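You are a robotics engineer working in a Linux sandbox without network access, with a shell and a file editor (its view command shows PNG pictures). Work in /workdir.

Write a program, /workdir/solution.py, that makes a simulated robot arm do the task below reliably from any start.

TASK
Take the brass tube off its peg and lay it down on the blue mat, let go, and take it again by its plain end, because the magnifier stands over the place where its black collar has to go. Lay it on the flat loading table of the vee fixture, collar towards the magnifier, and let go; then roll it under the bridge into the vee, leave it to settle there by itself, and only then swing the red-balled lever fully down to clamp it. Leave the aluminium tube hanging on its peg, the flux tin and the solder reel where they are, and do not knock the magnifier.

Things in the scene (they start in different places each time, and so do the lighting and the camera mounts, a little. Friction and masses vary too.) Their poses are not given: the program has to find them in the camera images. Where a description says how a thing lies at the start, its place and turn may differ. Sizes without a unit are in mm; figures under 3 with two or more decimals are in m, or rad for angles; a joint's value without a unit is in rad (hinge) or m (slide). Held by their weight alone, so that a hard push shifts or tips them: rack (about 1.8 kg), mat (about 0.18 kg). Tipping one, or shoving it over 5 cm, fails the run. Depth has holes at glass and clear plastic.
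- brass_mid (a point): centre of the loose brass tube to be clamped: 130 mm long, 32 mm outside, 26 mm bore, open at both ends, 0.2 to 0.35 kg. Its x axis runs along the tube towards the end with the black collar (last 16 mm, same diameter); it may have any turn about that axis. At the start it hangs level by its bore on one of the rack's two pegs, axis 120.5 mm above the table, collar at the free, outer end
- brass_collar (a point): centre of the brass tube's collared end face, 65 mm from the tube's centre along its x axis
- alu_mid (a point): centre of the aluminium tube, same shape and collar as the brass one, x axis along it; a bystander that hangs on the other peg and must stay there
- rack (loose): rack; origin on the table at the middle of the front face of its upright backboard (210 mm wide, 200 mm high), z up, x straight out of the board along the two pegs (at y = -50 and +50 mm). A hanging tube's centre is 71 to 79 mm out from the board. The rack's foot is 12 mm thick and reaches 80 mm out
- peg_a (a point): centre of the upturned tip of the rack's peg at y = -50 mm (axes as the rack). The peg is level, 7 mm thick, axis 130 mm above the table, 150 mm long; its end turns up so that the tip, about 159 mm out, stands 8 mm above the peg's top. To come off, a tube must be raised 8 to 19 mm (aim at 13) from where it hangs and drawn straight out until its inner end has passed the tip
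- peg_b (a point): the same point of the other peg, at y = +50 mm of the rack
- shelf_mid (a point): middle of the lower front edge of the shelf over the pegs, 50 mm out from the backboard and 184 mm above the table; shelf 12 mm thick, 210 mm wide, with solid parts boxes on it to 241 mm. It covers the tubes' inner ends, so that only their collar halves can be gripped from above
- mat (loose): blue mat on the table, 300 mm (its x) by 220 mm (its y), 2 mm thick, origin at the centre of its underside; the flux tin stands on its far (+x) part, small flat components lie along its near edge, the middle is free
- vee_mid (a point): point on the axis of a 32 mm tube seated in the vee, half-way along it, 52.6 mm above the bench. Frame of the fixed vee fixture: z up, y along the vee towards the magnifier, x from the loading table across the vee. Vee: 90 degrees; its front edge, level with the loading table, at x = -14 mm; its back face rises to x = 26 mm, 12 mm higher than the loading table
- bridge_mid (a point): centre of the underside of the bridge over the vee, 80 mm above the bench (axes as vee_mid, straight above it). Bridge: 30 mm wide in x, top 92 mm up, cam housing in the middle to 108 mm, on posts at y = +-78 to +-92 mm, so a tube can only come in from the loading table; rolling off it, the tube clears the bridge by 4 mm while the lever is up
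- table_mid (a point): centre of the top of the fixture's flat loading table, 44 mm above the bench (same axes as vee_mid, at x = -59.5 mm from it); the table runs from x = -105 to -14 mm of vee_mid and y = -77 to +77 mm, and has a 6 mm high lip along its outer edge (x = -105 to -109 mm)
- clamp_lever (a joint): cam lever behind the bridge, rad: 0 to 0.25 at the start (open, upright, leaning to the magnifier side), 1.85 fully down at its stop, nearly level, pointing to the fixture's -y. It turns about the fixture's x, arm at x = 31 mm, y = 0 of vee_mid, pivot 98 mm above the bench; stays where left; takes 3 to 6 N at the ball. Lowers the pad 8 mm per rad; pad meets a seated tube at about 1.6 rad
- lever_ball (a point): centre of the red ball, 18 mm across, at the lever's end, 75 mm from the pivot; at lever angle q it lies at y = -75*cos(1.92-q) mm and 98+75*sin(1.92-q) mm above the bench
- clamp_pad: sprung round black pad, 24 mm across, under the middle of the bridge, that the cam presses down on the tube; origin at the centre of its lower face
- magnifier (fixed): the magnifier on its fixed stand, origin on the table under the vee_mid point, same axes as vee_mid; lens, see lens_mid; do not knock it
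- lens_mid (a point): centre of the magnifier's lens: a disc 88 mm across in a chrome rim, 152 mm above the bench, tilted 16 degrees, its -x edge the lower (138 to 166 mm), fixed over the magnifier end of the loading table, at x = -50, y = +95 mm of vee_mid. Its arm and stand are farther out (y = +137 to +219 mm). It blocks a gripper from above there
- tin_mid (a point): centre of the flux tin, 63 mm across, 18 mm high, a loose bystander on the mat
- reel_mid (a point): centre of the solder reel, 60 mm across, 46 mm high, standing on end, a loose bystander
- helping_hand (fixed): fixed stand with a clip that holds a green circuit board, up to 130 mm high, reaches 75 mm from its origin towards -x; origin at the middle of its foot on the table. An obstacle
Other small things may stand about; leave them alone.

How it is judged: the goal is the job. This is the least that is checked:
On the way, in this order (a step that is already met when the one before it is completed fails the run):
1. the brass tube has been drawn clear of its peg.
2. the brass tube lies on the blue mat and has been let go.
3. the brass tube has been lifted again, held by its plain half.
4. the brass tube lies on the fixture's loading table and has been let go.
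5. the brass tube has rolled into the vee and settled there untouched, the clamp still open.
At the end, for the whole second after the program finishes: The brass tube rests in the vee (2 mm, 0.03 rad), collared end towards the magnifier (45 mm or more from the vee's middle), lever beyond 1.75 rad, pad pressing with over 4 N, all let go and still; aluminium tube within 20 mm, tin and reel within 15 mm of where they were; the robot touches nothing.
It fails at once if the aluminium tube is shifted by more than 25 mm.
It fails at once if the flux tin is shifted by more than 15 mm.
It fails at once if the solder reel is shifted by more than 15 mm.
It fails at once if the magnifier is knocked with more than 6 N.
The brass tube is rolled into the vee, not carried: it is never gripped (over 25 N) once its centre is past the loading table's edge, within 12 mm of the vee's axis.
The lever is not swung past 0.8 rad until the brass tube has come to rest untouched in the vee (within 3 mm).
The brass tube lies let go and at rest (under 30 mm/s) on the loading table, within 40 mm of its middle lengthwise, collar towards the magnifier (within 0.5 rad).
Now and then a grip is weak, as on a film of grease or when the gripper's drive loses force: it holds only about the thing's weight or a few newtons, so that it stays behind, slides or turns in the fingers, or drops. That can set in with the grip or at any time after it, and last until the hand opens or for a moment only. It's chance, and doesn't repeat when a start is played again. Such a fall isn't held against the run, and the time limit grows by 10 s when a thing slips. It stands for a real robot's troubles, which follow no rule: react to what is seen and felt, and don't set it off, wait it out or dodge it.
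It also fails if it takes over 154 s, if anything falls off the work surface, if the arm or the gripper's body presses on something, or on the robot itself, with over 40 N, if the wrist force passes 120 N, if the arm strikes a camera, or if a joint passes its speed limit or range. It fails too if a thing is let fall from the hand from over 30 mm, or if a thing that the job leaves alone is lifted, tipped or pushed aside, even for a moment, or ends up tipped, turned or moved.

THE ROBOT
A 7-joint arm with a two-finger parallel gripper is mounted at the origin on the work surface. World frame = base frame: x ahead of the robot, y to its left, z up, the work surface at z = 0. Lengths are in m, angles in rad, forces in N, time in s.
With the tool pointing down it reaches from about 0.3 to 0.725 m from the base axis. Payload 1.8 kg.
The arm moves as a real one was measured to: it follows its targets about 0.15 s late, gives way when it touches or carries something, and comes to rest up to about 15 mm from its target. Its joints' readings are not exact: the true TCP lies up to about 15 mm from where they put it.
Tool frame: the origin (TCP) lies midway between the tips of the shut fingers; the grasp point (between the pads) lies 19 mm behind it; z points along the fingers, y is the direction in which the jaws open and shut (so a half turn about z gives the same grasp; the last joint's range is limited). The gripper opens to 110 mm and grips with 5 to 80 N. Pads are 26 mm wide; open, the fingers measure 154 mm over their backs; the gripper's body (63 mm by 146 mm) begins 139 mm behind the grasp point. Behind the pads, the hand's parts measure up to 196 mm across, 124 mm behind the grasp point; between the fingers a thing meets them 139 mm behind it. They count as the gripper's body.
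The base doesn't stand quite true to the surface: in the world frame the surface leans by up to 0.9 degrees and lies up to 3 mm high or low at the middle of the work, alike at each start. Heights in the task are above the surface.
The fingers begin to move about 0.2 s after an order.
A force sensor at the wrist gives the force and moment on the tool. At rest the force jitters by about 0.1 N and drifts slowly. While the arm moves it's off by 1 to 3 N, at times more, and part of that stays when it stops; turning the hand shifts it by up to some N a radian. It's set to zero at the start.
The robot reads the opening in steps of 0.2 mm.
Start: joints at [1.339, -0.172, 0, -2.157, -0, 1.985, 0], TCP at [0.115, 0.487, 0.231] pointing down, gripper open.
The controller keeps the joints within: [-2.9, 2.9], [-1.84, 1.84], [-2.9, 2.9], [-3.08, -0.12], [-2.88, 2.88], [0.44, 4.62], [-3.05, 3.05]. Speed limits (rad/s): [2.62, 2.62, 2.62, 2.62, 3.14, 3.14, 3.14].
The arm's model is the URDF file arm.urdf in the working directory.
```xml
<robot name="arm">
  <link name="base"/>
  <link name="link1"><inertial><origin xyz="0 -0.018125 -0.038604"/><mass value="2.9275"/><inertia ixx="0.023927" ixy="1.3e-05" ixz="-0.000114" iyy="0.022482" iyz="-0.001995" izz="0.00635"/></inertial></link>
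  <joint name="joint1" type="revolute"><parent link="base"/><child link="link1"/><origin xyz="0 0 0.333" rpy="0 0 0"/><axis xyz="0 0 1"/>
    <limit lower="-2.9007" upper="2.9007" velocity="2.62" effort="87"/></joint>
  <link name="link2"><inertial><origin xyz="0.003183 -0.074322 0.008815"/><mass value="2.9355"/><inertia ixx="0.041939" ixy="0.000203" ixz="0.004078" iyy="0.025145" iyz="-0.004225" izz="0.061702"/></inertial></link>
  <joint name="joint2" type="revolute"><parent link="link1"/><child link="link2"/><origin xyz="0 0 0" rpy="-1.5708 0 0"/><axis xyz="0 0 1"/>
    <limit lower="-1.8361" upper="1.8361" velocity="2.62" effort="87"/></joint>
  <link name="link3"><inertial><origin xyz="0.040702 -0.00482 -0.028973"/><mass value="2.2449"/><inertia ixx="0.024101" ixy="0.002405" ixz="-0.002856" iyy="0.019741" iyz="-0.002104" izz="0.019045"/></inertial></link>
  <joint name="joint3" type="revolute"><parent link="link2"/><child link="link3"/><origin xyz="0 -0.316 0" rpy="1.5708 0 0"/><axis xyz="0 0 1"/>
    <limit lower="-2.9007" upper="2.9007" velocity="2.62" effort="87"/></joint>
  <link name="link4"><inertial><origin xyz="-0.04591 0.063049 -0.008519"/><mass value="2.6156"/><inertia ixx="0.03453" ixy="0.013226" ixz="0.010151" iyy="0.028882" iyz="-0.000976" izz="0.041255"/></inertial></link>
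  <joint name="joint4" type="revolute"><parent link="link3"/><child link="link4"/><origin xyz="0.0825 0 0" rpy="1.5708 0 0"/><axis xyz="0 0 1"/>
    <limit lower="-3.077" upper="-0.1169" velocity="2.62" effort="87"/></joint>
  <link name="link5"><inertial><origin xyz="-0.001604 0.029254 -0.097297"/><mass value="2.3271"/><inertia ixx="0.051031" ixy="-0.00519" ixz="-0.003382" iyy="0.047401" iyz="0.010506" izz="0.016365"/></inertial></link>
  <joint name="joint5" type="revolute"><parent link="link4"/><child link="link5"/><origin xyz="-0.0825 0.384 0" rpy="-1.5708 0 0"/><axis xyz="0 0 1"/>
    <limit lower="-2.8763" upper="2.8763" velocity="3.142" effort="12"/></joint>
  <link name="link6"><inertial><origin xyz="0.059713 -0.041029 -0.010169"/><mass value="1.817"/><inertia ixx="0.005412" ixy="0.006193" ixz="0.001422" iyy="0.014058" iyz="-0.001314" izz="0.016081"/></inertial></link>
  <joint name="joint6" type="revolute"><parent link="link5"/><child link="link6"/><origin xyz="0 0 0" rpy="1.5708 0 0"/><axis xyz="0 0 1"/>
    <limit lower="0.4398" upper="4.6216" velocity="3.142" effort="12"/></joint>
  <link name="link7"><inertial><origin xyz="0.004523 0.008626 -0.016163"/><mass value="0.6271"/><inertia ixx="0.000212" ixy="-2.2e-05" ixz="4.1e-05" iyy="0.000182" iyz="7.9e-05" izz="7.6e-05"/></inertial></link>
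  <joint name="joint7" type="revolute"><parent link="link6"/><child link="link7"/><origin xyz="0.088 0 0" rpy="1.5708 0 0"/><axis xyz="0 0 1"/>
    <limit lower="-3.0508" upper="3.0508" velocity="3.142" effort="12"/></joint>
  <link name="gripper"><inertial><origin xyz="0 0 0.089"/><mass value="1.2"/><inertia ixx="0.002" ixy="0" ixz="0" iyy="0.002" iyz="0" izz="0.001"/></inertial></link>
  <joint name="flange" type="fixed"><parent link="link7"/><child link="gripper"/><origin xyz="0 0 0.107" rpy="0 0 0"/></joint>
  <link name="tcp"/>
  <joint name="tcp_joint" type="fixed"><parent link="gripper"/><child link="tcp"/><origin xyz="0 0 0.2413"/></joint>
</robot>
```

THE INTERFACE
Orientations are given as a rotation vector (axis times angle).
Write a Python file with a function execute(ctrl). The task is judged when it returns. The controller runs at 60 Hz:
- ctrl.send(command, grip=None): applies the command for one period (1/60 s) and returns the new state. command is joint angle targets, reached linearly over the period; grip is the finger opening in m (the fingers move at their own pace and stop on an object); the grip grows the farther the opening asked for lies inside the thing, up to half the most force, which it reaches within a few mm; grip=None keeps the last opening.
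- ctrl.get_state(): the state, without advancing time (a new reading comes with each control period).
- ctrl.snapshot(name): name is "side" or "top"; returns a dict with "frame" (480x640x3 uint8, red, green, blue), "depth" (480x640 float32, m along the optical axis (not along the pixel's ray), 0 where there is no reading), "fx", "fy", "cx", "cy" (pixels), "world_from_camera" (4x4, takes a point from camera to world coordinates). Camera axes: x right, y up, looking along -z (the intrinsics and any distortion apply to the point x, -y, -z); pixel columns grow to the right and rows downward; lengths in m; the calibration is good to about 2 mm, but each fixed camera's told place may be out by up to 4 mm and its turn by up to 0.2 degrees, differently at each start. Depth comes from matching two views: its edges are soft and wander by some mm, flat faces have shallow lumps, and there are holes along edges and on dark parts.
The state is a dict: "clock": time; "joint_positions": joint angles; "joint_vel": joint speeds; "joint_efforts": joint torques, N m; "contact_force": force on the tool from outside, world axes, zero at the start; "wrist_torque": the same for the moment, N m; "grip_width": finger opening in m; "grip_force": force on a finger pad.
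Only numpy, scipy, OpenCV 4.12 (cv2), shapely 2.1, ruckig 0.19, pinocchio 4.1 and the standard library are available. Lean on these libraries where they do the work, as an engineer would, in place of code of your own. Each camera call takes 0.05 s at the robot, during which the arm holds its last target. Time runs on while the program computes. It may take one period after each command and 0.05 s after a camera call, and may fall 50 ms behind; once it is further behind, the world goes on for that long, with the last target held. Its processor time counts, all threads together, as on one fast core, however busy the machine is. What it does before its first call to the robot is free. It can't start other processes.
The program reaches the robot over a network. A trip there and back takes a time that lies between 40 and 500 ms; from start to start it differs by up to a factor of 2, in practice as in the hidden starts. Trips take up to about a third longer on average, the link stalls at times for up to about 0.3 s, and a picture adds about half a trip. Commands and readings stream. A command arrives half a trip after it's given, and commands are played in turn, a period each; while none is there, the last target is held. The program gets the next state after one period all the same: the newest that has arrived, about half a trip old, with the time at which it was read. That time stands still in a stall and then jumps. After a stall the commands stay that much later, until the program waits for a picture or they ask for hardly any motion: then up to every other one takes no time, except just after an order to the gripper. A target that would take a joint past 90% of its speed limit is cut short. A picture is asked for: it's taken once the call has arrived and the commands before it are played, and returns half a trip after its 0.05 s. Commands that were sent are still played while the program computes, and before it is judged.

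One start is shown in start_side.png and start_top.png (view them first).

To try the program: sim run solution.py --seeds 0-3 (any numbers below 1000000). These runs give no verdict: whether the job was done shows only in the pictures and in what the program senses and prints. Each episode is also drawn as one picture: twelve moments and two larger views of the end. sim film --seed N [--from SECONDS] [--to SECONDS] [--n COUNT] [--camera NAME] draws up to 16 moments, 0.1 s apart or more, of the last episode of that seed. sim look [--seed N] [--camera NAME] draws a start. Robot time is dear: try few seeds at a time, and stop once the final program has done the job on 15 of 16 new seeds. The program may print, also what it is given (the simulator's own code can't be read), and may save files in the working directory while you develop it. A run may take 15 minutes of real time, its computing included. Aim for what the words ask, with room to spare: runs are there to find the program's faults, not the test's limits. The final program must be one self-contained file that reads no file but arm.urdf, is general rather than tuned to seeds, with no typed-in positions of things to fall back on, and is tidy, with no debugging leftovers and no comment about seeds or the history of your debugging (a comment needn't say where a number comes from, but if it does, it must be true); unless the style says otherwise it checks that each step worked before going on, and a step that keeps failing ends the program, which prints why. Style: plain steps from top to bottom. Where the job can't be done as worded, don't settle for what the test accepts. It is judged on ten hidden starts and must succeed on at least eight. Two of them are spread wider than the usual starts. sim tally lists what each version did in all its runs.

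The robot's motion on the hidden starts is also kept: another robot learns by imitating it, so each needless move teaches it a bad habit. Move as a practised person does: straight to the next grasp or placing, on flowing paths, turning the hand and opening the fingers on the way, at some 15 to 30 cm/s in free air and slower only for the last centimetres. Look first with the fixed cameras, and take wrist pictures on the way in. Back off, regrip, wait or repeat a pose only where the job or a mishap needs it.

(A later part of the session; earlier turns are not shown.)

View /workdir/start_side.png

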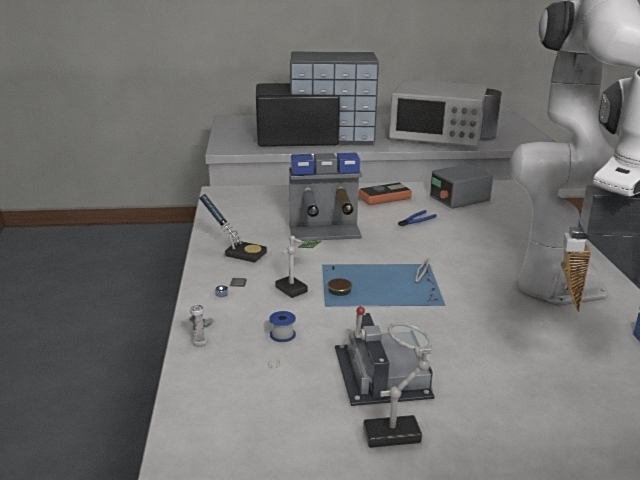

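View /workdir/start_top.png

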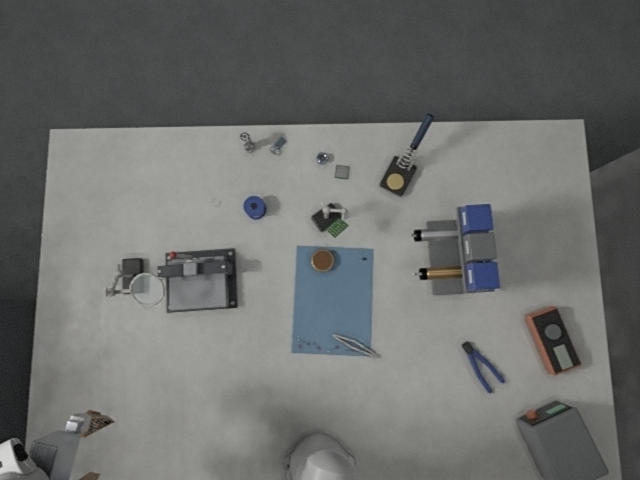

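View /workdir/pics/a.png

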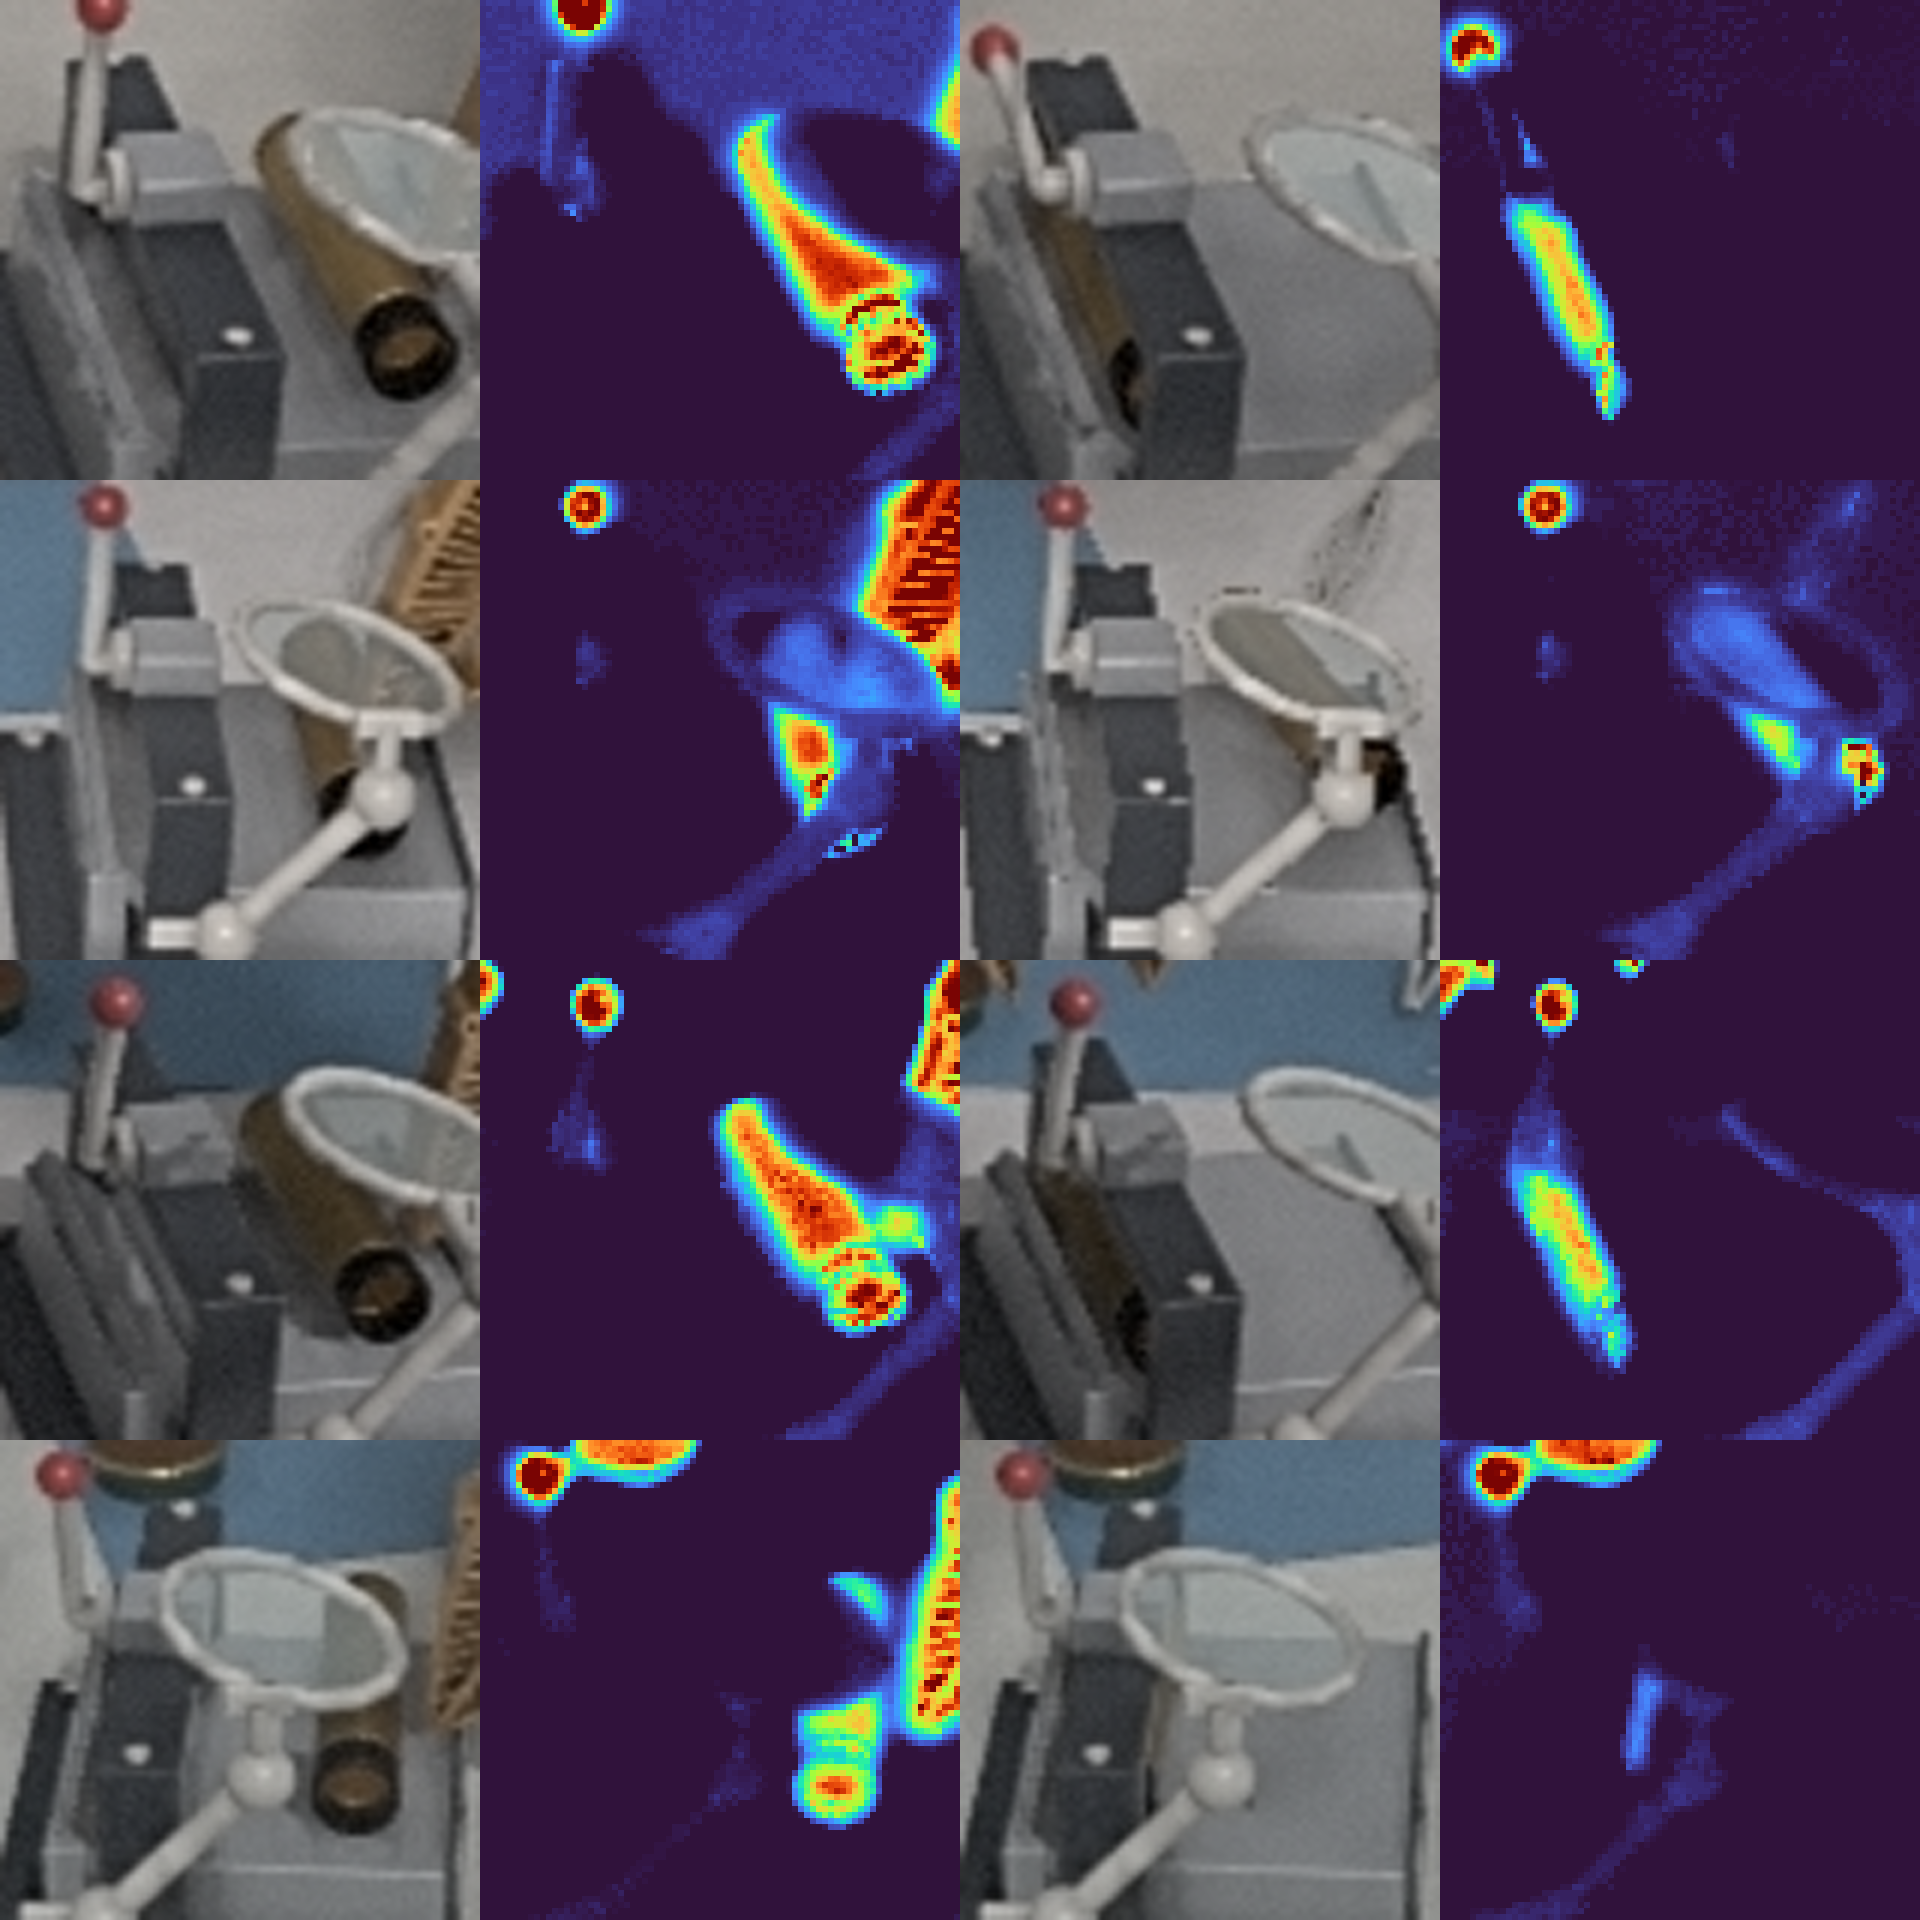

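```bash
cd /workdir; python - <<'E'
s=open('solution.py').read()
def R(a,b):
    global s
    assert a in s,a
    s=s.replace(a,b)
def cut(a,b,new):
    global s
    i=s.index(a);j=s.index(b,i) if b else len(s);s=s[:i]+new+s[j:]
cut('"""Brass tube','from collections','''"""Brass tube: off its peg, regrip on the mat, onto the loading table, roll into the vee, clamp.

Everything is planned in the bench frame: the world frame levelled so that the bench is z = 0.
A hand pose is (x, y, z, yaw, pitch, tilt): the TCP, the heading and the rise of the tool's x axis
(which lies along a held tube), and the hand's lean about that axis.
"""
''')
cut('# The way of working','# The arm: its','''# The way of working
BITE = 0.011                                # how far the fingertips reach past the middle of a thing
COLLAR_HOLD, PLAIN_HOLD = 0.018, -0.036     # grasp places along the tube, from its middle
OPEN, RELEASE, SHUT_ON_TUBE = 0.066, 0.047, 0.020
LAY_X, ENTRY_Y = -0.071, -0.15              # the lane along which the tube comes over the loading table
PUSH_LEAN = 0.42                            # makes the shut fingers' sloping back about upright
CRUISE_Z = 0.225                            # above the magnifier and the lever
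FAST, BRISK, SLOW = 0.28, 0.15, 0.04
TRIES = 4

''')
R('''    """A step cannot be completed."""
''','''    """A step cannot be completed."""


class Mishap(Exception):
    """The tube is not, or no longer, where it should be."""
''')
R('''Tube = namedtuple("Tube", "mid yaw pitch", defaults=(0.0,))     # the angles point to the collar
''','''Tube = namedtuple("Tube", "mid yaw pitch", defaults=(0.0,))     # the angles point to the collar


def holding(tube, place, rise=0.0):
    """The pose that holds the tube at `place`, raised by `rise`."""
    return pose(tube.mid + attitude(tube.yaw, tube.pitch) @ [place, 0, BITE] + rise * UP, tube.yaw, tube.pitch)


def held(hand_pose, place):
    """Where the tube is when it is held at `place` in this pose."""
    return Tube(hand_pose[:3] - attitude(*hand_pose[3:]) @ [place, 0, BITE], *hand_pose[3:5])


def at_level(tube, z):
    return Tube(np.r_[tube.mid[:2], z], tube.yaw)


def tube_frame(tube):
    return frame(*tube.mid[:2], tube.yaw)
''')
R("        self.blue, self.red, self.orange = b - r, r - g, np.maximum(r - b, 0)\n","""        self.blue, self.red, self.orange = b - r, r - g, np.maximum(r - b, 0)
        self.brass = ((self.orange > 0.09) & (self.red < 0.62 * self.orange)).astype(np.float32)
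""")
cut('def lever_angle','def find_rack','''def ball_outline(view, centre):
    return disc(centre, BALL_R, view.eye - centre)


def lever_angle(view, fixture):
    angles = np.arange(-0.1, 2.0, 0.02)
    redness = view.read(view.red - 0.6 * view.orange, apply(fixture, [ball_at(a) for a in angles]))
    if redness.max() < 0.02:
        raise Failed("the lever's red ball is not in sight")
    guess = np.average(angles, weights=np.maximum(redness - 0.5 * redness.max(), 0))
    outline = lambda x: ball_outline(view, apply(fixture, ball_at(x[0]) + [x[1], 0, 0]))
    return fit_outline(view, [(view.red, 0.08, outline)], [guess, 0], (2, 2))[0][0]


''')
cut('def fit_tube','def finger_outline','''def fit_tube(top, tube, end="collar", shown=-0.06, turn=True):
    """Refine a level tube's place from its flanks (from `shown` onwards) and from one of its ends."""
    def placed(x):
        return Tube(np.r_[x[:2], tube.mid[2]], x[2] if turn else tube.yaw)

    def axes(x):
        mid, along = placed(x).mid, heading(placed(x).yaw)
        across = unit(np.cross(top.eye - mid, along))
        return mid, along, across, np.cross(along, across)

    def flanks(x, start, stop, n):
        mid, along, across, _ = axes(x)
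        a, b, side = mid + start * along, mid + stop * along, TUBE_R * across
        return np.vstack([line(a - side, b - side, n), line(b + side, a + side, n)])

    def seam(x):
        mid, along, across, upper = axes(x)
        return arc(mid + COLLAR_SEAM * along, TUBE_R, upper, across, 0.9, -0.9, 10)

    def plain_rim(x):
        mid, along, across, upper = axes(x)
        rim = mid - TUBE_HALF * along
        return arc(rim, TUBE_R, upper * np.sign((top.eye - rim) @ along), across, 0.7, -0.7, 10)

    parts = [(top.orange, 0.06, lambda x: flanks(x, shown, 0.044, 16))]
    if end == "collar":
        parts += [(top.dark, 0.2, lambda x: flanks(x, 0.052, 0.062, 4)), (top.dark, 0.15, seam)]
    else:
        parts += [(top.orange, 0.06, plain_rim)]
    x, share = fit_outline(top, parts, np.r_[tube.mid[:2], tube.yaw])
    return placed(x), share


def find_hanging_tube(top, rack):
    """The brass tube on whichever peg shows brass, or None."""
    out = np.arange(0.05, 0.23, 0.002)
    for y in (-0.05, 0.05):
        ridge = apply(rack, np.c_[out, np.full(len(out), y), np.full(len(out), HANG_Z + TUBE_R)])
        brass = (top.read(top.brass, ridge) > 0.5) & (top.read(grow(top.height, 3), ridge) > 0.1)
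        if brass.sum() > 15:
            mid = out[brass].max() - COLLAR_SEAM - 0.002
            guess = Tube(apply(rack, [mid, y, HANG_Z]), yaw_of(rack))
            return fit_tube(top, guess, shown=max(0.05 - mid, -0.06), turn=False)[0]
    return None


def find_lying_tube(top, ignore):
    """The brass tube lying anywhere in the open, or None. `ignore` masks other brass-coloured things."""
    for blob in blobs((top.brass > 0) & ~ignore & (grow(top.height, 3) < 0.12), 150):
        heights = top.height[blob[:, 1], blob[:, 0]]
        z = max(np.percentile(heights, 70) - TUBE_R + 0.001, TUBE_R)
        centre, yaw, length, width = oblong(top.at_height(blob, z))
        if not (0.07 < length < 0.16 and 0.02 < width < 0.06):
            continue
        fits = []
        for way in (yaw, yaw + np.pi):
            end = np.r_[centre, z] + length / 2 * heading(way)
            collar = top.read(top.dark, line(end - 0.018 * heading(way), end + 0.014 * heading(way))[:, 0] + 0.014 * UP)
            seam = length / 2 - 0.018 + 0.032 * (collar.argmax() + 0.5) / len(collar) - 0.006
            fits.append((collar.max(), way, np.r_[centre, z] + (seam - COLLAR_SEAM) * heading(way)))
        _, way, mid = max(fits, key=lambda fit: fit[0])
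        tube, share = fit_tube(top, Tube(mid, way))
        if share > 0.4:
            return tube
    return None


def brass_on_table(top, fixture, y0, y1):
    """Places (in the fixture's frame) between y0 and y1 where brass shows over the loading table."""
    x, y = np.mgrid[-0.104:-0.0239:0.002, y0:y1:0.002].reshape(2, -1)
    places = np.c_[x, y, np.full(len(x), TABLE_Z + 1.4 * TUBE_R)]
    fingers = top.read(grow(top.height, 7), apply(fixture, places)) > 0.11
    return places[(top.read(top.brass, apply(fixture, places)) > 0.5) & ~fingers]


def find_tube_on_table(top, fixture):
    """The tube on the loading table by its plain half, which the hand does not hide, or None."""
    brass = brass_on_table(top, fixture, -0.11, -0.02)
    if len(brass) < 60:
        return None
    mid = [brass[:, 0].mean(), np.percentile(brass[:, 1], 3) + TUBE_HALF + 0.003, TABLE_Z + TUBE_R]
    return fit_tube(top, Tube(apply(fixture, mid), yaw_of(fixture) + np.pi / 2), end="plain")[0]


''')
R('''    """How far the hand is seen from where it is believed to be, across the camera's line of sight."""''','''    """How far, sideways and up, the hand is seen from where it is believed to be; None if unclear."""''')
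R("    return (x[0] * across + x[1] * UP), share","    return x[0] * across + x[1] * UP if share > 0.6 and np.linalg.norm(x) < 0.025 else None")
cut('class Scene','# ---------------------------------------------------------------- the arm','''class Scene:
    """What the fixed cameras show at the start, and their places in the bench frame."""

    def __init__(self, ctrl):
        self.ctrl = ctrl
        shots = {name: ctrl.snapshot(name) for name in ("top", "side")}
        self.to_bench = {name: levelling(shot) for name, shot in shots.items()}
        top = View(shots["top"], self.to_bench["top"])
        self.mat, self.fixture, self.rack = find_mat(top), find_fixture(top), find_rack(top)
        self.vee_yaw = wrap(yaw_of(self.fixture)) + np.pi / 2
        self.lever = lever_angle(top, self.fixture)
        self.hanging = find_hanging_tube(top, self.rack)
        if self.hanging is None:
            raise Failed("no brass tube hangs on the rack")
        self.register_side(View(shots["side"], self.to_bench["side"]))
        self.level = np.mean(list(self.to_bench.values()), axis=0)      # from the robot's world frame
        self.obstacles = self.find_obstacles(top)
        self.other_brass = (grow(top.brass, 3) > 0) & (grow(top.height, 9) < 0.09)

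    def register_side(self, side):
        """Move the side camera until it agrees with the top camera: along the bench, then in height."""
        along = heading(self.hanging.yaw)
        plate = np.vstack([line((0.06, -0.1, 0.008), (0.06, 0.1, 0.008)), line((0.06, 0.1, 0), (-0.11, 0.1, 0))])
        low = [(side.blue, 0.1, apply(self.mat, MAT_OUTLINE)), (side.dark, 0.2, apply(self.fixture, plate))]
        high = [(side.dark, 0.1, disc(self.hanging.mid + TUBE_HALF * along, TUBE_R, along)),
                (side.red, 0.08, ball_outline(side, apply(self.fixture, ball_at(self.lever))))]
        x, _ = fit_outline(side, [(image, clear, lambda x, o=outline: apply(frame(*x), o))
                                  for image, clear, outline in low + high], np.zeros(3))
        error = frame(*x)
        z, _ = fit_outline(side, [(image, clear, lambda z, o=outline: apply(error, o) + z * UP)
                                  for image, clear, outline in high], [0], (2, 2))
        error[2, 3] = z[0]
        self.to_bench["side"] = np.linalg.inv(error) @ self.to_bench["side"]

    def find_obstacles(self, top):
        """Points of all that stands on the bench or lies on the mat, but for the robot and the brass tube."""
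        solid = top.points[(cv2.medianBlur(top.height, 3) > 0.012) & (top.height > 0.012)]
        solid = solid[(solid[:, 0] > 0.27) & (solid[:, 2] < 0.26) & (np.hypot(*solid[:, :2].T) < 0.9)]
        near = local(tube_frame(self.hanging), solid)
        solid = solid[(abs(near[:, 1]) > 0.025) | (abs(near[:, 0] - 0.03) > 0.06)]
        x, y = np.mgrid[-0.14:0.141:0.004, -0.1:0.101:0.004].reshape(2, -1)
        on_mat = apply(self.mat, np.c_[x, y, np.full(len(x), 0.01)])
        blue = top.read(top.blue / (0.1 - top.dark), on_mat)
        litter = on_mat[(blue < 0.5 * np.median(blue)) & (top.read(grow(top.height, 5), on_mat) < 0.05)]
        pegs = [apply(self.rack, line((0.05, y, 0.14), (PEG_TIP, y, 0.14))[:, 0]) for y in (-0.05, 0.05)]
        return np.vstack([solid[::2], litter, *pegs])

    def look(self, name):
        return View(self.ctrl.snapshot(name), self.to_bench[name])

    def in_lane(self, y, z):
        """The tube lined up with the vee, in the lane over the loading table."""
        return Tube(apply(self.fixture, [LAY_X, y, z]), self.vee_yaw)

    def over_table(self, tube):
        x, y, _ = local(self.fixture, tube.mid)
        return -0.115 < x < -0.014 and ENTRY_Y < y < 0.08 and tube.mid[2] > TABLE_Z

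    def ready_to_roll(self, tube):
        """On the loading table, lined up with the vee and well clear of the bridge's posts."""
        return (self.over_table(tube) and abs(local(self.fixture, tube.mid)[1]) < 0.009
                and abs(wrap(tube.yaw - self.vee_yaw)) < 0.12)

    def on_mat(self, tube):
        return (abs(local(self.mat, tube.mid)) < [0.13, 0.09, 0.026]).all()

    def room_to_grasp(self, tube, place, opening):
        """Least sideways distance from the open hand, at its grasp on the lying tube, to an obstacle."""
        p = local(tube_frame(tube), self.obstacles) - [place, 0, tube.mid[2] - BITE]
        p = p[p[:, 2] > 0.003]
        return np.maximum(abs(p[:, 0]) - np.where(p[:, 2] < 0.11, 0.013, 0.032),
                          abs(p[:, 1]) - opening / 2 - np.minimum(0.004 + 0.42 * p[:, 2], 0.044)).min()

    def free_place_on_mat(self):
        """The place nearest the mat's middle that leaves room for the tube and the open hand."""
        half_width = np.minimum(0.04 + 0.4 * self.obstacles[:, 2], 0.075)

        def merit(tube):
            p = abs(local(tube_frame(tube), self.obstacles)[:, :2])
            room = np.maximum(p[:, 0] - TUBE_HALF, p[:, 1] - half_width).min()
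            ends = local(self.mat, tube.mid + np.outer([-TUBE_HALF, TUBE_HALF], heading(tube.yaw)))
            inside = ([0.15, 0.11] - abs(ends[:, :2])).min()
            return min(room, 0.035, 2.5 * inside) - 0.1 * np.linalg.norm(local(self.mat, tube.mid)[:2])

        places = [Tube(apply(self.mat, [x, y, MAT_Z + TUBE_R]), self.vee_yaw)
                  for x in np.arange(-0.06, 0.061, 0.01) for y in np.arange(-0.04, 0.041, 0.01)]
        return max(places, key=merit)

    def highest_between(self, a, b):
        """Height of the tallest obstacle under the tube and the fingers on their way from a to b."""
        highest = MAT_Z
        for t in np.linspace(0, 1, 12):
            p = abs(local(tube_frame(Tube(a.mid + t * (b.mid - a.mid), a.yaw + t * (b.yaw - a.yaw))), self.obstacles))
            highest = p[(p[:, 0] < TUBE_HALF + 0.008) & (p[:, 1] < 0.05), 2].max(initial=highest)
        return highest


''')
cut('Leg = namedtuple','def progress','''# A leg runs straight to a pose, or through a list of poses. The next leg starts when only `blend`
# is left to go, which rounds the corner. `grip` is an opening to order as the leg starts.
Leg = namedtuple("Leg", "goal speed blend grip", defaults=(FAST, 0.0, None))


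''')
R("Share of a straight leg","Share of a leg")
cut('class Arm',None,'''class Arm:
    """Moves the hand through poses, leading the soft arm by what friction and load would hold back."""
    WILLING = np.array([1, 1, 0.1, 1, 1, 1, 1])     # the upper arm twists only where it has to

    def __init__(self, ctrl, level):
        self.ctrl, self.level = ctrl, level
        self.model = pin.buildModelFromUrdf("arm.urdf")
        self.data = self.model.createData()
        self.tcp, self.flange = self.model.getFrameId("tcp"), self.model.getFrameId("gripper")
        self.state = ctrl.get_state()
        self.q = self.state["joint_positions"] + JOINT_ZERO
        self.speed, self.lead = np.zeros(7), np.zeros(7)
        self.sliding = np.zeros(7)      # direction in which each joint last moved
        self.forces = deque([np.zeros(3)], maxlen=5)
        self.offset = np.zeros(3)       # where the camera sees the hand, less where the joints put it
        self.payload = 0.0              # weight in the hand
        self.drag = 0.0                 # force that resists the hand's motion
        self.grip = None
        self.place, self.gap = None, None   # where the tube is held, and the fingers' gap when they took it
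        self.pose = pose(self.hand()[:3, 3], yaw_of(self.hand()))
        self.start = self.pose.copy()

    def forward(self, q):
        pin.framesForwardKinematics(self.model, self.data, q)
        T = self.level @ self.data.oMf[self.tcp].homogeneous
        T[:3, 3] += self.offset
        return T

    def jacobian(self, q, frame_id):
        return pin.computeFrameJacobian(self.model, self.data, q, frame_id, pin.LOCAL_WORLD_ALIGNED)

    def hand(self):
        """The hand's measured frame."""
        return self.forward(self.state["joint_positions"] + JOINT_ZERO)

    def force(self):
        return np.median(self.forces, axis=0)

    def towards(self, q, goal, untwist=0.0):
        """One step of inverse kinematics."""
        T, J = self.forward(q), self.jacobian(q, self.tcp)
        error = np.r_[goal[:3] - T[:3, 3], pin.log3(attitude(*goal[3:]) @ T[:3, :3].T)]
        error *= min(1, 0.04 / (np.linalg.norm(error) + 1e-9))
        wish = -untwist * q * [0, 0, 1, 0, 0, 0, 0]
        JW = J * self.WILLING
        return q + wish + JW.T @ np.linalg.solve(JW @ J.T + 1e-4 * np.eye(6), error - J @ wish)

    def elbow_allows(self, goal):
        q = self.q
        for _ in range(25):
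            q = self.towards(q, goal)
        return q[3] > -2.92

    def step(self, goal):
        """One control period towards the pose."""
        q = self.towards(self.q, goal, min(0.05, 5 * np.linalg.norm(goal - self.pose)))
        speed, travel = (q - self.q) / DT, goal[:3] - self.pose[:3]
        self.sliding = np.clip(self.sliding + (q - self.q) / 0.002, -1, 1)
        force = self.payload * UP + self.drag * travel / (np.linalg.norm(travel) + 1e-5)
        gravity = pin.computeGeneralizedGravity(self.model, self.data, q).copy()
        inertia = pin.rnea(self.model, self.data, q, speed, (speed - self.speed) / DT) - gravity
        J = self.jacobian(q, self.flange)
        torque = (JOINT_FRICTION * self.sliding + EXTRA_WEIGHT * gravity + inertia
                  + 0.5 * (J.T @ FLANGE_DAMPER @ J + JOINT_DAMPER) @ speed + self.jacobian(q, self.tcp)[:3].T @ force)
        self.lead += 0.4 * (np.linalg.solve(J.T @ FLANGE_SPRING @ J + JOINT_SPRING, torque) - self.lead)
        self.q, self.speed, self.pose = q, speed, goal
        self.state = self.ctrl.send(q + self.lead - JOINT_ZERO, self.grip)
        self.forces.append(self.state["contact_force"])

    def move(self, *legs, watch=None):
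        """Run the legs. If `watch` names a trouble on the way, brake and raise it."""
        poses, orders, at, begin = np.array([self.pose]), {}, self.pose, 0
        for leg in legs:
            path = np.vstack([at, leg.goal]) - at
            spans = np.diff(path, axis=0)
            turns = (abs(spans[:, 3:]) * [0.2, 0.1, 0.4]).max(axis=1)
            marks = np.cumsum(np.r_[0, np.maximum(np.linalg.norm(spans[:, :3], axis=1), turns) + 1e-5])
            share = progress(marks[-1], leg.speed)
            poses = np.pad(poses, ((0, max(0, begin + len(share) - len(poses))), (0, 0)), "edge")
            covered = marks[-1] * np.pad(share, (0, len(poses) - begin - len(share)), "edge")
            poses[begin:] += np.array([np.interp(covered, marks, column) for column in path.T]).T
            if leg.grip is not None:
                orders[begin] = leg.grip
            begin += max(1, np.searchsorted(share, 1 - leg.blend / marks[-1]))
            at = at + path[-1]
        for i, goal in enumerate(poses):
            self.grip = orders.get(i, self.grip)
            travel = goal - self.pose
            self.step(goal)
            trouble = watch and watch()
            if trouble:
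                for share in np.linspace(1, 0, 14)[1:]:
                    self.step(self.pose + share * travel)
                raise Mishap(trouble)

    def wait(self, seconds, until=lambda: False):
        """Hold the pose; True if `until` came about in time."""
        for _ in range(round(seconds / DT)):
            self.step(self.pose)
            if until():
                return True
        return False

    def close(self, opening):
        """Close the fingers, wait until the readings show them stopped, and return their gap."""
        before, gaps = self.grip, {}
        self.grip = opening

        def stopped():
            gaps[self.state["clock"]] = self.state["grip_width"]
            latest = list(gaps.values())[-6:]
            return max(gaps.values()) > before - 0.003 > latest[0] and np.ptp(latest) < 0.0005

        self.wait(2.0, stopped)
        return self.state["grip_width"]

    def let_go(self, opening):
        """Open the fingers, and stop pressing the hand down on whatever holds it up."""
        self.payload, self.place = 0.0, None
        eased = self.pose.copy()
        eased[2] += np.clip(self.hand()[2, 3] - eased[2], 0, 0.012)
        self.move(Leg(eased, BRISK, 0, opening))
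        self.wait(0.25)

    def has_tube(self):
        return self.place is not None and self.state["grip_width"] > 0.025

    def grip_trouble(self):
        if not self.has_tube():
            return "the tube has left the fingers"
        if self.state["grip_width"] < self.gap - 0.0007 or self.state["grip_force"] < 15:
            return "the tube slips in the fingers"
        if np.linalg.norm(self.force()) > 14:
            return "the tube has met something"
        return None


# ---------------------------------------------------------------- the steps

def picture(arm, scene, name):
    """A picture with the arm at rest."""
    arm.wait(0.2)
    view = scene.look(name)
    arm.state = arm.ctrl.get_state()
    return view


def grip_tube(arm, place):
    """Close on the tube; a grip that comes out weak is taken afresh."""
    opening = arm.grip
    for _ in range(2):
        gap = arm.close(SHUT_ON_TUBE)
        if 0.027 < gap < 0.034 and arm.state["grip_force"] > 25:
            arm.place, arm.gap, arm.payload = place, gap, TUBE_WEIGHT
            return
        arm.let_go(opening)
        arm.wait(0.2)
        if gap <= 0.027:
            break
    raise Mishap("no firm grip on the tube")


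def drawing_path(scene, tube):
    """The raised tube's places from where it hangs until it is clear of the peg.

    If something tall stands in front of the peg, the collar end is tipped up over it, about the
    peg's bend and no more than the bore allows.
    """
    start, y, _ = local(scene.rack, tube.mid)
    p = local(scene.rack, scene.obstacles)
    ahead = p[(abs(p[:, 0] - PEG_TIP - 0.095) < 0.07) & (abs(p[:, 1] - y) < 0.04) & (p[:, 2] > 0.09), 0]
    wanted = min(0.021 / (ahead.min() - 0.01 - PEG_BEND), 0.3) if len(ahead) else 0.0
    path = []
    for out in np.linspace(start, PEG_TIP + TUBE_HALF + 0.018, 13):
        threaded = max(PEG_BEND - (out - TUBE_HALF), 0.01)
        pitch = min(wanted, 0.0105 / threaded, 2.5 * (out - start))
        path.append(Tube(apply(scene.rack, [out, y, HANG_Z + PEG_LIFT + pitch * (out - PEG_BEND)]), tube.yaw, pitch))
    return path


def way_to(scene, start, goal, place, below=TUBE_R):
    """Legs that carry the tube from `start` to above `goal`; it reaches `below` under the grasp."""
    legs = []
    if scene.over_table(start):
        start = at_level(start, max(start.mid[2], 0.085))
        entry = scene.in_lane(ENTRY_Y, start.mid[2])._replace(yaw=start.yaw)
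        legs += [Leg(holding(start, place), BRISK, 0.008), Leg(holding(entry, place), BRISK, 0.015)]
        start = entry
    z = max(scene.highest_between(start, goal) + below + 0.025, goal.mid[2], 0.07)
    if z > start.mid[2]:
        legs.append(Leg(holding(at_level(start, z), place), FAST, min(0.03, 0.5 * (z - start.mid[2]))))
    return legs + [Leg(holding(at_level(goal, z), place), FAST, 0.03)]


def way_down(tube, place):
    return [Leg(holding(tube, place, 0.008), BRISK, 0.004), Leg(holding(tube, place, -0.002), 0.03)]


def put_down(arm, opening):
    """Feel that the tube's weight has left the hand, going lower if need be, and let go."""
    arm.payload = 0.0
    for _ in range(4):
        if arm.wait(1.0, lambda: arm.hand()[2, 3] < arm.pose[2] + 0.012 and arm.force()[2] > -0.5):
            break
        arm.move(Leg(arm.pose - pose(0.003 * UP, 0), SLOW))
    else:
        raise Mishap("the tube has not come to lie")
    if not arm.has_tube():
        raise Mishap("the tube has left the fingers")
    arm.let_go(opening)


def take_from_peg_to_mat(arm, scene, tube):
    arm.move(Leg(holding(tube, 0.09, 0.13), FAST, 0.08, OPEN), Leg(holding(tube, COLLAR_HOLD, 0.045), BRISK))
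    side = picture(arm, scene, "side")
    error = hand_error(side, arm.hand(), arm.state["grip_width"])
    if error is not None:
        arm.offset = arm.offset + error
        arm.pose = arm.pose + pose(error, 0)
    arm.move(Leg(holding(tube, COLLAR_HOLD), BRISK))
    grip_tube(arm, COLLAR_HOLD)

    def out():
        return local(scene.rack, held(arm.pose, COLLAR_HOLD).mid)[0]

    def trouble():
        snagged = arm.force() @ heading(tube.yaw) < -5 and out() < PEG_TIP + TUBE_HALF
        return "the tube snags on its peg" if snagged else arm.grip_trouble()

    path, spot = drawing_path(scene, tube), scene.free_place_on_mat()
    poses = [holding(t, COLLAR_HOLD) for t in path]
    try:
        arm.move(Leg(poses[0], SLOW, 0.001), Leg(poses[1], SLOW, 0.003), Leg(poses[2:], 0.11, 0.008),
                 *way_to(scene, path[-1], spot, COLLAR_HOLD), *way_down(spot, COLLAR_HOLD), watch=trouble)
    except Mishap:
        threaded = out() < PEG_TIP + TUBE_HALF + 0.01 and arm.pose[2] > HANG_Z - BITE - 0.005
        if arm.has_tube() and threaded and out() < PEG_TIP + 0.035:
            hang_back(arm, scene, tube, min(out(), 0.1))
        elif arm.has_tube() and threaded:
            arm.move(Leg(poses[-1], SLOW))
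        raise
    put_down(arm, OPEN)
    return spot


def hang_back(arm, scene, tube, out):
    """Slide a badly held tube back along its peg, to `out` from the board, and leave it hanging."""
    back = tube._replace(mid=apply(scene.rack, [out, local(scene.rack, tube.mid)[1], HANG_Z]))
    arm.move(Leg(holding(back, COLLAR_HOLD, 0.01), 0.08, 0.003), Leg(holding(back, COLLAR_HOLD, 0.002), SLOW))
    arm.let_go(OPEN)


def grasp_for(scene, tube, places):
    """The first of the places, and an opening, at which the hand can take the lying tube; or None."""
    if abs(tube.yaw - np.arctan2(tube.mid[1], tube.mid[0])) > 2.8:      # beyond the last joint's range
        return None
    for opening, room in ((OPEN, 0.004), (RELEASE, 0.0)):
        for place in places:
            if scene.room_to_grasp(tube, place, opening) > room:
                return place, opening
    return None


def pick_up(arm, tube, place, opening):
    """Take the lying tube, coming over it just above if the hand is there already, else from high up."""
    goal = holding(tube, place)
    if np.linalg.norm(goal[:3] - arm.pose[:3]) < 0.1:
        lifted = arm.pose.copy()
        lifted[2] = goal[2] + 0.033
        arm.move(Leg(lifted, BRISK, 0.022), Leg(holding(tube, place, 0.033), BRISK, 0.022, opening), Leg(goal, BRISK))
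    else:
        arm.move(Leg(holding(at_level(tube, CRUISE_Z + BITE), place), FAST, 0.03, opening),
                 Leg(holding(tube, place, 0.04), FAST, 0.02), Leg(goal, 0.1))
    grip_tube(arm, place)


def fetch_to_mat(arm, scene, tube):
    """Bring a stray tube to the mat, by whatever part of it can be reached."""
    turned = tube._replace(yaw=tube.yaw - np.pi * np.sign(tube.yaw))
    for taken in (tube, turned):
        grasp = grasp_for(scene, taken, (0.0, 0.02, -0.02, 0.04, -0.04))
        if grasp:
            break
    else:
        raise Failed("the tube has fallen where the hand cannot reach it")
    pick_up(arm, taken, *grasp)
    spot = scene.free_place_on_mat()
    arm.move(*way_to(scene, taken, spot, arm.place), *way_down(spot, arm.place), watch=arm.grip_trouble)
    put_down(arm, OPEN)
    return spot if taken is tube else spot._replace(yaw=spot.yaw - np.pi)


def pushing(arm, scene, x, z):
    """Shut fingertips at (x, z) behind the tube's middle, leaning as far as the elbow allows."""
    for lean in np.linspace(PUSH_LEAN, 0, 8):
        goal = pose(apply(scene.fixture, [x, -0.003, z]), scene.vee_yaw, tilt=-lean)
        if arm.elbow_allows(goal):
            break
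    return goal


def lay_on_table(arm, scene, tube):
    """Carry the tube in under the magnifier, lay it down, draw back and see how it lies."""
    laid = scene.in_lane(0, TABLE_Z + TUBE_R)
    arm.move(*way_to(scene, tube, scene.in_lane(ENTRY_Y, 0.095), PLAIN_HOLD),
             Leg(holding(scene.in_lane(-0.04, 0.09), PLAIN_HOLD), FAST, 0.03),
             *way_down(laid, PLAIN_HOLD), watch=arm.grip_trouble)
    put_down(arm, RELEASE)
    arm.move(Leg(holding(laid, PLAIN_HOLD, 0.056), BRISK, 0.018), Leg(pushing(arm, scene, -0.11, 0.105), FAST, 0, 0.0))
    tube = find_tube_on_table(picture(arm, scene, "top"), scene.fixture)
    if tube is None or not scene.ready_to_roll(tube):
        raise Mishap("the tube does not lie right on the loading table")
    return tube


def set_down_crooked(arm, scene):
    """Lay a tube that may hang askew on the mat, drawing the hand away from its low end."""
    place, spot = arm.place, scene.free_place_on_mat()
    hang = TUBE_HALF + abs(place)
    away = 0.03 * np.copysign(1, place) * heading(spot.yaw)
    first, last = spot._replace(mid=spot.mid - away), spot._replace(mid=spot.mid + away)
    arm.move(*way_to(scene, held(arm.pose, place), first, place, below=hang),
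             Leg([holding(first, place, hang - TUBE_R), holding(spot, place, hang - 0.028),
                  holding(last, place, hang - 0.05), holding(last, place)], 0.08))
    arm.wait(0.6)


def recover(arm, scene):
    """Empty the hand, move it out of the top camera's sight, and find the tube once it lies still."""
    if arm.has_tube():
        set_down_crooked(arm, scene)
    arm.let_go(max(arm.grip, RELEASE))
    clear = pose(np.r_[arm.pose[:2], max(arm.pose[2], CRUISE_Z + 0.015)], arm.pose[3])
    arm.move(Leg(clear, FAST, 0.03), Leg(arm.start, FAST))
    last = None
    for _ in range(8):
        top = picture(arm, scene, "top")
        scene.rack = find_rack(top)
        scene.hanging = find_hanging_tube(top, scene.rack)
        if scene.hanging is not None:
            return scene.hanging
        tube = find_lying_tube(top, scene.other_brass)
        if tube is not None and last is not None and np.linalg.norm(tube.mid - last.mid) < 0.004:
            scene.mat = find_mat(top)
            azimuth = np.arctan2(tube.mid[1], tube.mid[0])
            return tube._replace(yaw=azimuth + wrap(tube.yaw - azimuth))
        last = tube
    raise Failed("the tube is not to be seen lying still anywhere")


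def bring_to_table(arm, scene):
    """Peg, mat, plain end, loading table; after a mishap, on from wherever the tube has got to."""
    tube, was_on_mat = scene.hanging, False
    for tries_left in reversed(range(TRIES)):
        try:
            if tube is scene.hanging:
                tube = take_from_peg_to_mat(arm, scene, tube)
            elif not was_on_mat or not grasp_for(scene, tube, [PLAIN_HOLD]):
                tube = fetch_to_mat(arm, scene, tube)
            was_on_mat = True
            pick_up(arm, tube, *(grasp_for(scene, tube, [PLAIN_HOLD]) or (PLAIN_HOLD, RELEASE)))
            return lay_on_table(arm, scene, tube)
        except Mishap as trouble:
            print(f"Mishap: {trouble}")
            tube = recover(arm, scene)
            if was_on_mat and scene.ready_to_roll(tube):
                arm.move(Leg(holding(scene.in_lane(PLAIN_HOLD, CRUISE_Z + BITE), 0), FAST, 0.03, 0.0))
                arm.move(Leg(pushing(arm, scene, -0.11, 0.105), FAST))
                return tube
            was_on_mat = was_on_mat or scene.on_mat(tube)
    raise Failed("the tube could not be brought to the loading table")


def roll_into_vee(arm, scene, tube):
    """Push the tube over the table's edge with the shut fingers, draw back, and see the table empty."""
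    x = local(scene.fixture, tube.mid)[0]
    for _ in range(TRIES):
        rest, end = arm.pose.copy(), pushing(arm, scene, -0.027, 0.054)
        end[:3] -= 0.03 * (PUSH_LEAN + end[5]) * scene.fixture[:3, 0]      # a more upright hand needs more room
        arm.move(Leg(pushing(arm, scene, x - 0.03, 0.056), BRISK, 0.004), Leg(end, 0.07), Leg(rest, BRISK))
        brass = brass_on_table(picture(arm, scene, "top"), scene.fixture, -0.075, 0.06)
        if len(brass) < 25:
            return
        print("Mishap: the tube has not gone into the vee")
        x = np.percentile(brass[:, 0], 3) + TUBE_R
    raise Failed("the tube does not roll into the vee")


def close_clamp(arm, scene):
    """Take the red ball, swing it down against the lever's stop, let go and look."""
    def on_ball(angle, rise=0.0):
        return pose(apply(scene.fixture, ball_at(angle)) + (rise - 0.01) * UP, scene.vee_yaw)

    angle = scene.lever
    approach = [Leg(pose(apply(scene.fixture, [-0.055, -0.003, 0.205]), scene.vee_yaw), FAST, 0.05, 0.044)]
    for _ in range(TRIES):
        arm.move(*approach, Leg(on_ball(angle, 0.04), FAST, 0.015, 0.044), Leg(on_ball(angle), BRISK))
        arm.close(0.005)
        arm.drag = 4.5
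        swing = [on_ball(a) for a in np.linspace(angle, max(angle, LEVER_STOP - 0.1), 30)]
        arm.move(Leg(swing, 0.09, 0.003), Leg(on_ball(LEVER_STOP + 0.1), 0.025))
        arm.drag = 0.0
        arm.wait(0.25)
        arm.move(Leg(on_ball(LEVER_STOP), BRISK, 0, 0.028))
        arm.wait(0.15)
        arm.move(Leg(on_ball(LEVER_STOP, 0.07), BRISK))
        angle = lever_angle(picture(arm, scene, "side"), scene.fixture)
        if angle > 1.78:
            return
        print(f"Mishap: the lever has stayed at {angle:.2f} rad")
        approach = [Leg(on_ball(LEVER_STOP, 0.11), FAST, 0.02, 0.044)] if angle < 1.2 else []
    raise Failed("the lever does not go fully down")


def execute(ctrl):
    try:
        scene = Scene(ctrl)
        arm = Arm(ctrl, scene.level)
        tube = bring_to_table(arm, scene)
        roll_into_vee(arm, scene, tube)
        close_clamp(arm, scene)
        print("Done: the brass tube is clamped in the vee.")
    except Failed as reason:
        print(f"Stopped: {reason}.")
''')
R("from collections import namedtuple","from collections import deque, namedtuple")
R("for tries_left in reversed(range(TRIES))","for _ in range(TRIES)")
open('solution.py','w').write(s)
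E
cat > dev/wrap.txt <<'E'

_execute=execute
FAULT=None
def execute(ctrl):
    import pickle,traceback,time
    g=globals()
    class P:
        log=[];shots=[];arm=None;scene=None
        def send(s,q,gr=None):
            a=P.arm
            if FAULT:gr=FAULT(a,gr)
            st=ctrl.send(q,gr);s.log.append((np.array(q),gr,st,a.q.copy(),a.pose.copy(),a.hand()[:3,3]));return st
        def get_state(s): return ctrl.get_state()
        def snapshot(s,n):
            r=ctrl.snapshot(n);s.shots.append((n,r,ctrl.get_state(),len(s.log),None if P.arm is None else P.arm.offset.copy()));return r
    init=Arm.__init__
    def i2(self,*a):
        P.arm=self;init(self,*a)
    Arm.__init__=i2
    def note(t,x=''):
        a=P.arm
        if a:print('%.1f'%a.state['clock'],t,x,'| trk',np.round((a.hand()[:3,3]-a.pose[:3])*1e3,1),'F',np.round(a.force(),1),'w %.1f %.0f'%(a.state['grip_width']*1e3,a.state['grip_force']))
    def spy(o,name,fmt):
        f=getattr(o,name) if o else g[name]
        def w(*a,**k):
            r=f(*a,**k);note(name,fmt(a,r));return r
        setattr(o,name,w) if o else g.__setitem__(name,w)
    spy(None,'hand_error',lambda a,r:r if r is None else np.round(r*1e3,1))
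    spy(Arm,'close',lambda a,r:'');spy(Arm,'let_go',lambda a,r:'z %.1f'%(a[0].pose[2]*1e3))
    spy(None,'find_tube_on_table',lambda a,r:r and (np.round(local(a[1],r.mid)*1e3,1),round(wrap(r.yaw-yaw_of(a[1])-np.pi/2),3),'lean %.2f'%P.arm.pose[5]))
    spy(None,'brass_on_table',lambda a,r:len(r));spy(None,'lever_angle',lambda a,r:round(r,3));spy(None,'recover',lambda a,r:(r.mid.round(4),round(r.yaw,2)))
    try:_execute(P())
    except Exception:print(traceback.format_exc()[-900:])
    name='data/r_%d.pkl'%(time.time_ns()//1000%10**10);pickle.dump((P.log,P.shots),open(name,'wb'));print('LOG',name)
E
mkdir -p data/old; cp data/r?.pkl data/old/
cat > dev/v.py <<'E'
from u import *
import sys;sys.path.insert(0,'.')
from solution import *
for seed in(0,1,2,6,7):
    log,S=pickle.load(open(f'data/old/r{seed}.pkl','rb'))
    class C:
        def snapshot(s,n):return {s[0]:s[1] for s in S[:2]}[n]
    sc=Scene(C());V=lambda k:View(S[k][1],sc.to_bench[S[k][0]]);f=lambda t:t and (local(sc.fixture,t.mid)*1e3,round(wrap(t.yaw-sc.vee_yaw),3))
    print(seed,f(find_tube_on_table(V(7),sc.fixture)),f(find_lying_tube(V(7),sc.other_brass)),len(brass_on_table(V(8),sc.fixture,-.075,.06)),round(sc.lever,2),round(lever_angle(V(9),sc.fixture),2),round(lever_angle(V(len(S)-2),sc.fixture),3),grasp_for(sc,sc.free_place_on_mat(),[PLAIN_HOLD]),grasp_for(sc,sc.in_lane(.012,.06),[PLAIN_HOLD]))
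E
python dev/v.py
cat > dev/dry.py <<'E'
from u import *
from model import Model
import sys;sys.path.insert(0,'.');import solution as S
for seed in map(int,sys.argv[1:]):
  d=load(seed)
  class C(Model):
    w=.11;cm=[]
    def snapshot(s,n):return d[n][0]
    def send(s,q,g=None):
        if g is not None:s.w+=np.clip(max(g,.029 if g==.02 else 0)-s.w,-.004,.004)
        s.cm.append(q);return super().send(q)
    def get_state(s):return dict(super().get_state(),contact_force=np.zeros(3),wrist_torque=np.zeros(3),grip_force=40,grip_width=s.w)
  c=C(d['state']['joint_positions']);sc=S.Scene(c);a=S.Arm(c,sc.level);S.find_tube_on_table=lambda *_:sc.in_lane(0,.06);la=S.lever_angle;S.lever_angle=lambda *_:1.85
  t=S.bring_to_table(a,sc);S.roll_into_vee(a,sc,t);S.close_clamp(a,sc);S.lever_angle=la
  H=np.array(c.hist);print(seed,round(c.t,1),'min',H.min(0).round(2),'max',H.max(0).round(2),'v',(abs(np.diff(H,axis=0)).max(0)*60).round(1),'vc',(abs(np.diff(c.cm,axis=0)).max(0)*60).round(1))
E
python dev/dry.py 0 1 2 3 6 7
```

```text
0 (array([-67.4971,  -4.0556,  60.    ]), np.float64(0.013)) None 0 0.19 0.2 1.854 (-0.036, 0.066) (-0.036, 0.047)
1 (array([-63.0536,  -4.4432,  60.    ]), np.float64(0.023)) (array([-62.5689, -30.2211,  57.293 ]), np.float64(-3.123)) 454 0.12 0.12 1.851 (-0.036, 0.066) (-0.036, 0.047)
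2 (array([-67.6978,  -7.7398,  60.    ]), np.float64(0.009)) (array([-68.1057, -30.1732,  59.8339]), np.float64(3.128)) 709 0.11 0.24 1.863 (-0.036, 0.066) None
6 (array([-64.933 ,  -4.5059,  60.    ]), np.float64(0.006)) (array([-65.0402,  -6.5483,  58.4492]), np.float64(0.014)) 0 0.03 0.05 1.817 (-0.036, 0.066) (-0.036, 0.047)
7 (array([-73.5519,  -5.6255,  60.    ]), np.float64(0.027)) None 0 -0.03 -0.03 1.799 (-0.036, 0.066) (-0.036, 0.047)
0 31.7 min [-0.5  -0.84 -0.11 -2.69 -0.89  1.85 -1.92] max [ 1.34  0.19  0.04 -1.84 -0.    2.8   0.01] v [0.8 0.6 0.1 1.  1.3 1.  1.4] vc [ 3.  24.4  3.  22.3  3.   6.9  4.3]
1 31.8 min [-0.63 -0.85 -0.11 -2.89 -0.18  1.85 -2.41] max [ 1.34  0.34  0.03 -1.89 -0.    3.07  0.01] v [0.9 0.7 0.1 0.8 0.4 1.  1. ] vc [ 3.4 25.3  3.3 23.2  3.3  7.2  4.7]
2 32.1 min [-0.6  -0.85 -0.11 -2.9  -0.99  1.85 -2.05] max [ 1.35  0.32  0.04 -2.07 -0.    2.96  0.01] v [0.9 0.8 0.2 0.9 1.7 0.8 1.4] vc [ 4.3 24.9  4.1 22.8  4.1  7.1  6. ]
3 31.8 min [-0.46 -0.74 -0.1  -2.86 -0.91  1.89 -2.1 ] max [ 1.35  0.19  0.05 -1.87 -0.    2.96  0.01] v [0.8 0.6 0.1 1.2 1.1 1.2 1.2] vc [ 3.8 20.6  3.6 18.9  3.6  5.9  5.3]
6 33.3 min [-0.38 -0.55 -0.08 -2.89 -0.95  1.9  -1.98] max [ 1.35  0.46  0.06 -1.54  0.27  2.99  0.01] v [0.7 0.8 0.1 1.1 1.5 1.2 1.3] vc [ 3.9 20.9  3.7 19.2  3.7  6.   5.4]
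7 32.0 min [-0.4  -0.65 -0.09 -2.57 -0.85  1.93 -1.9 ] max [ 1.35  0.41  0.02 -1.53 -0.    2.79  0.01] v [0.7 0.6 0.1 1.1 1.3 1.1 1.4] vc [ 4.  23.4  3.8 21.4  3.8  6.7  5.6]
```

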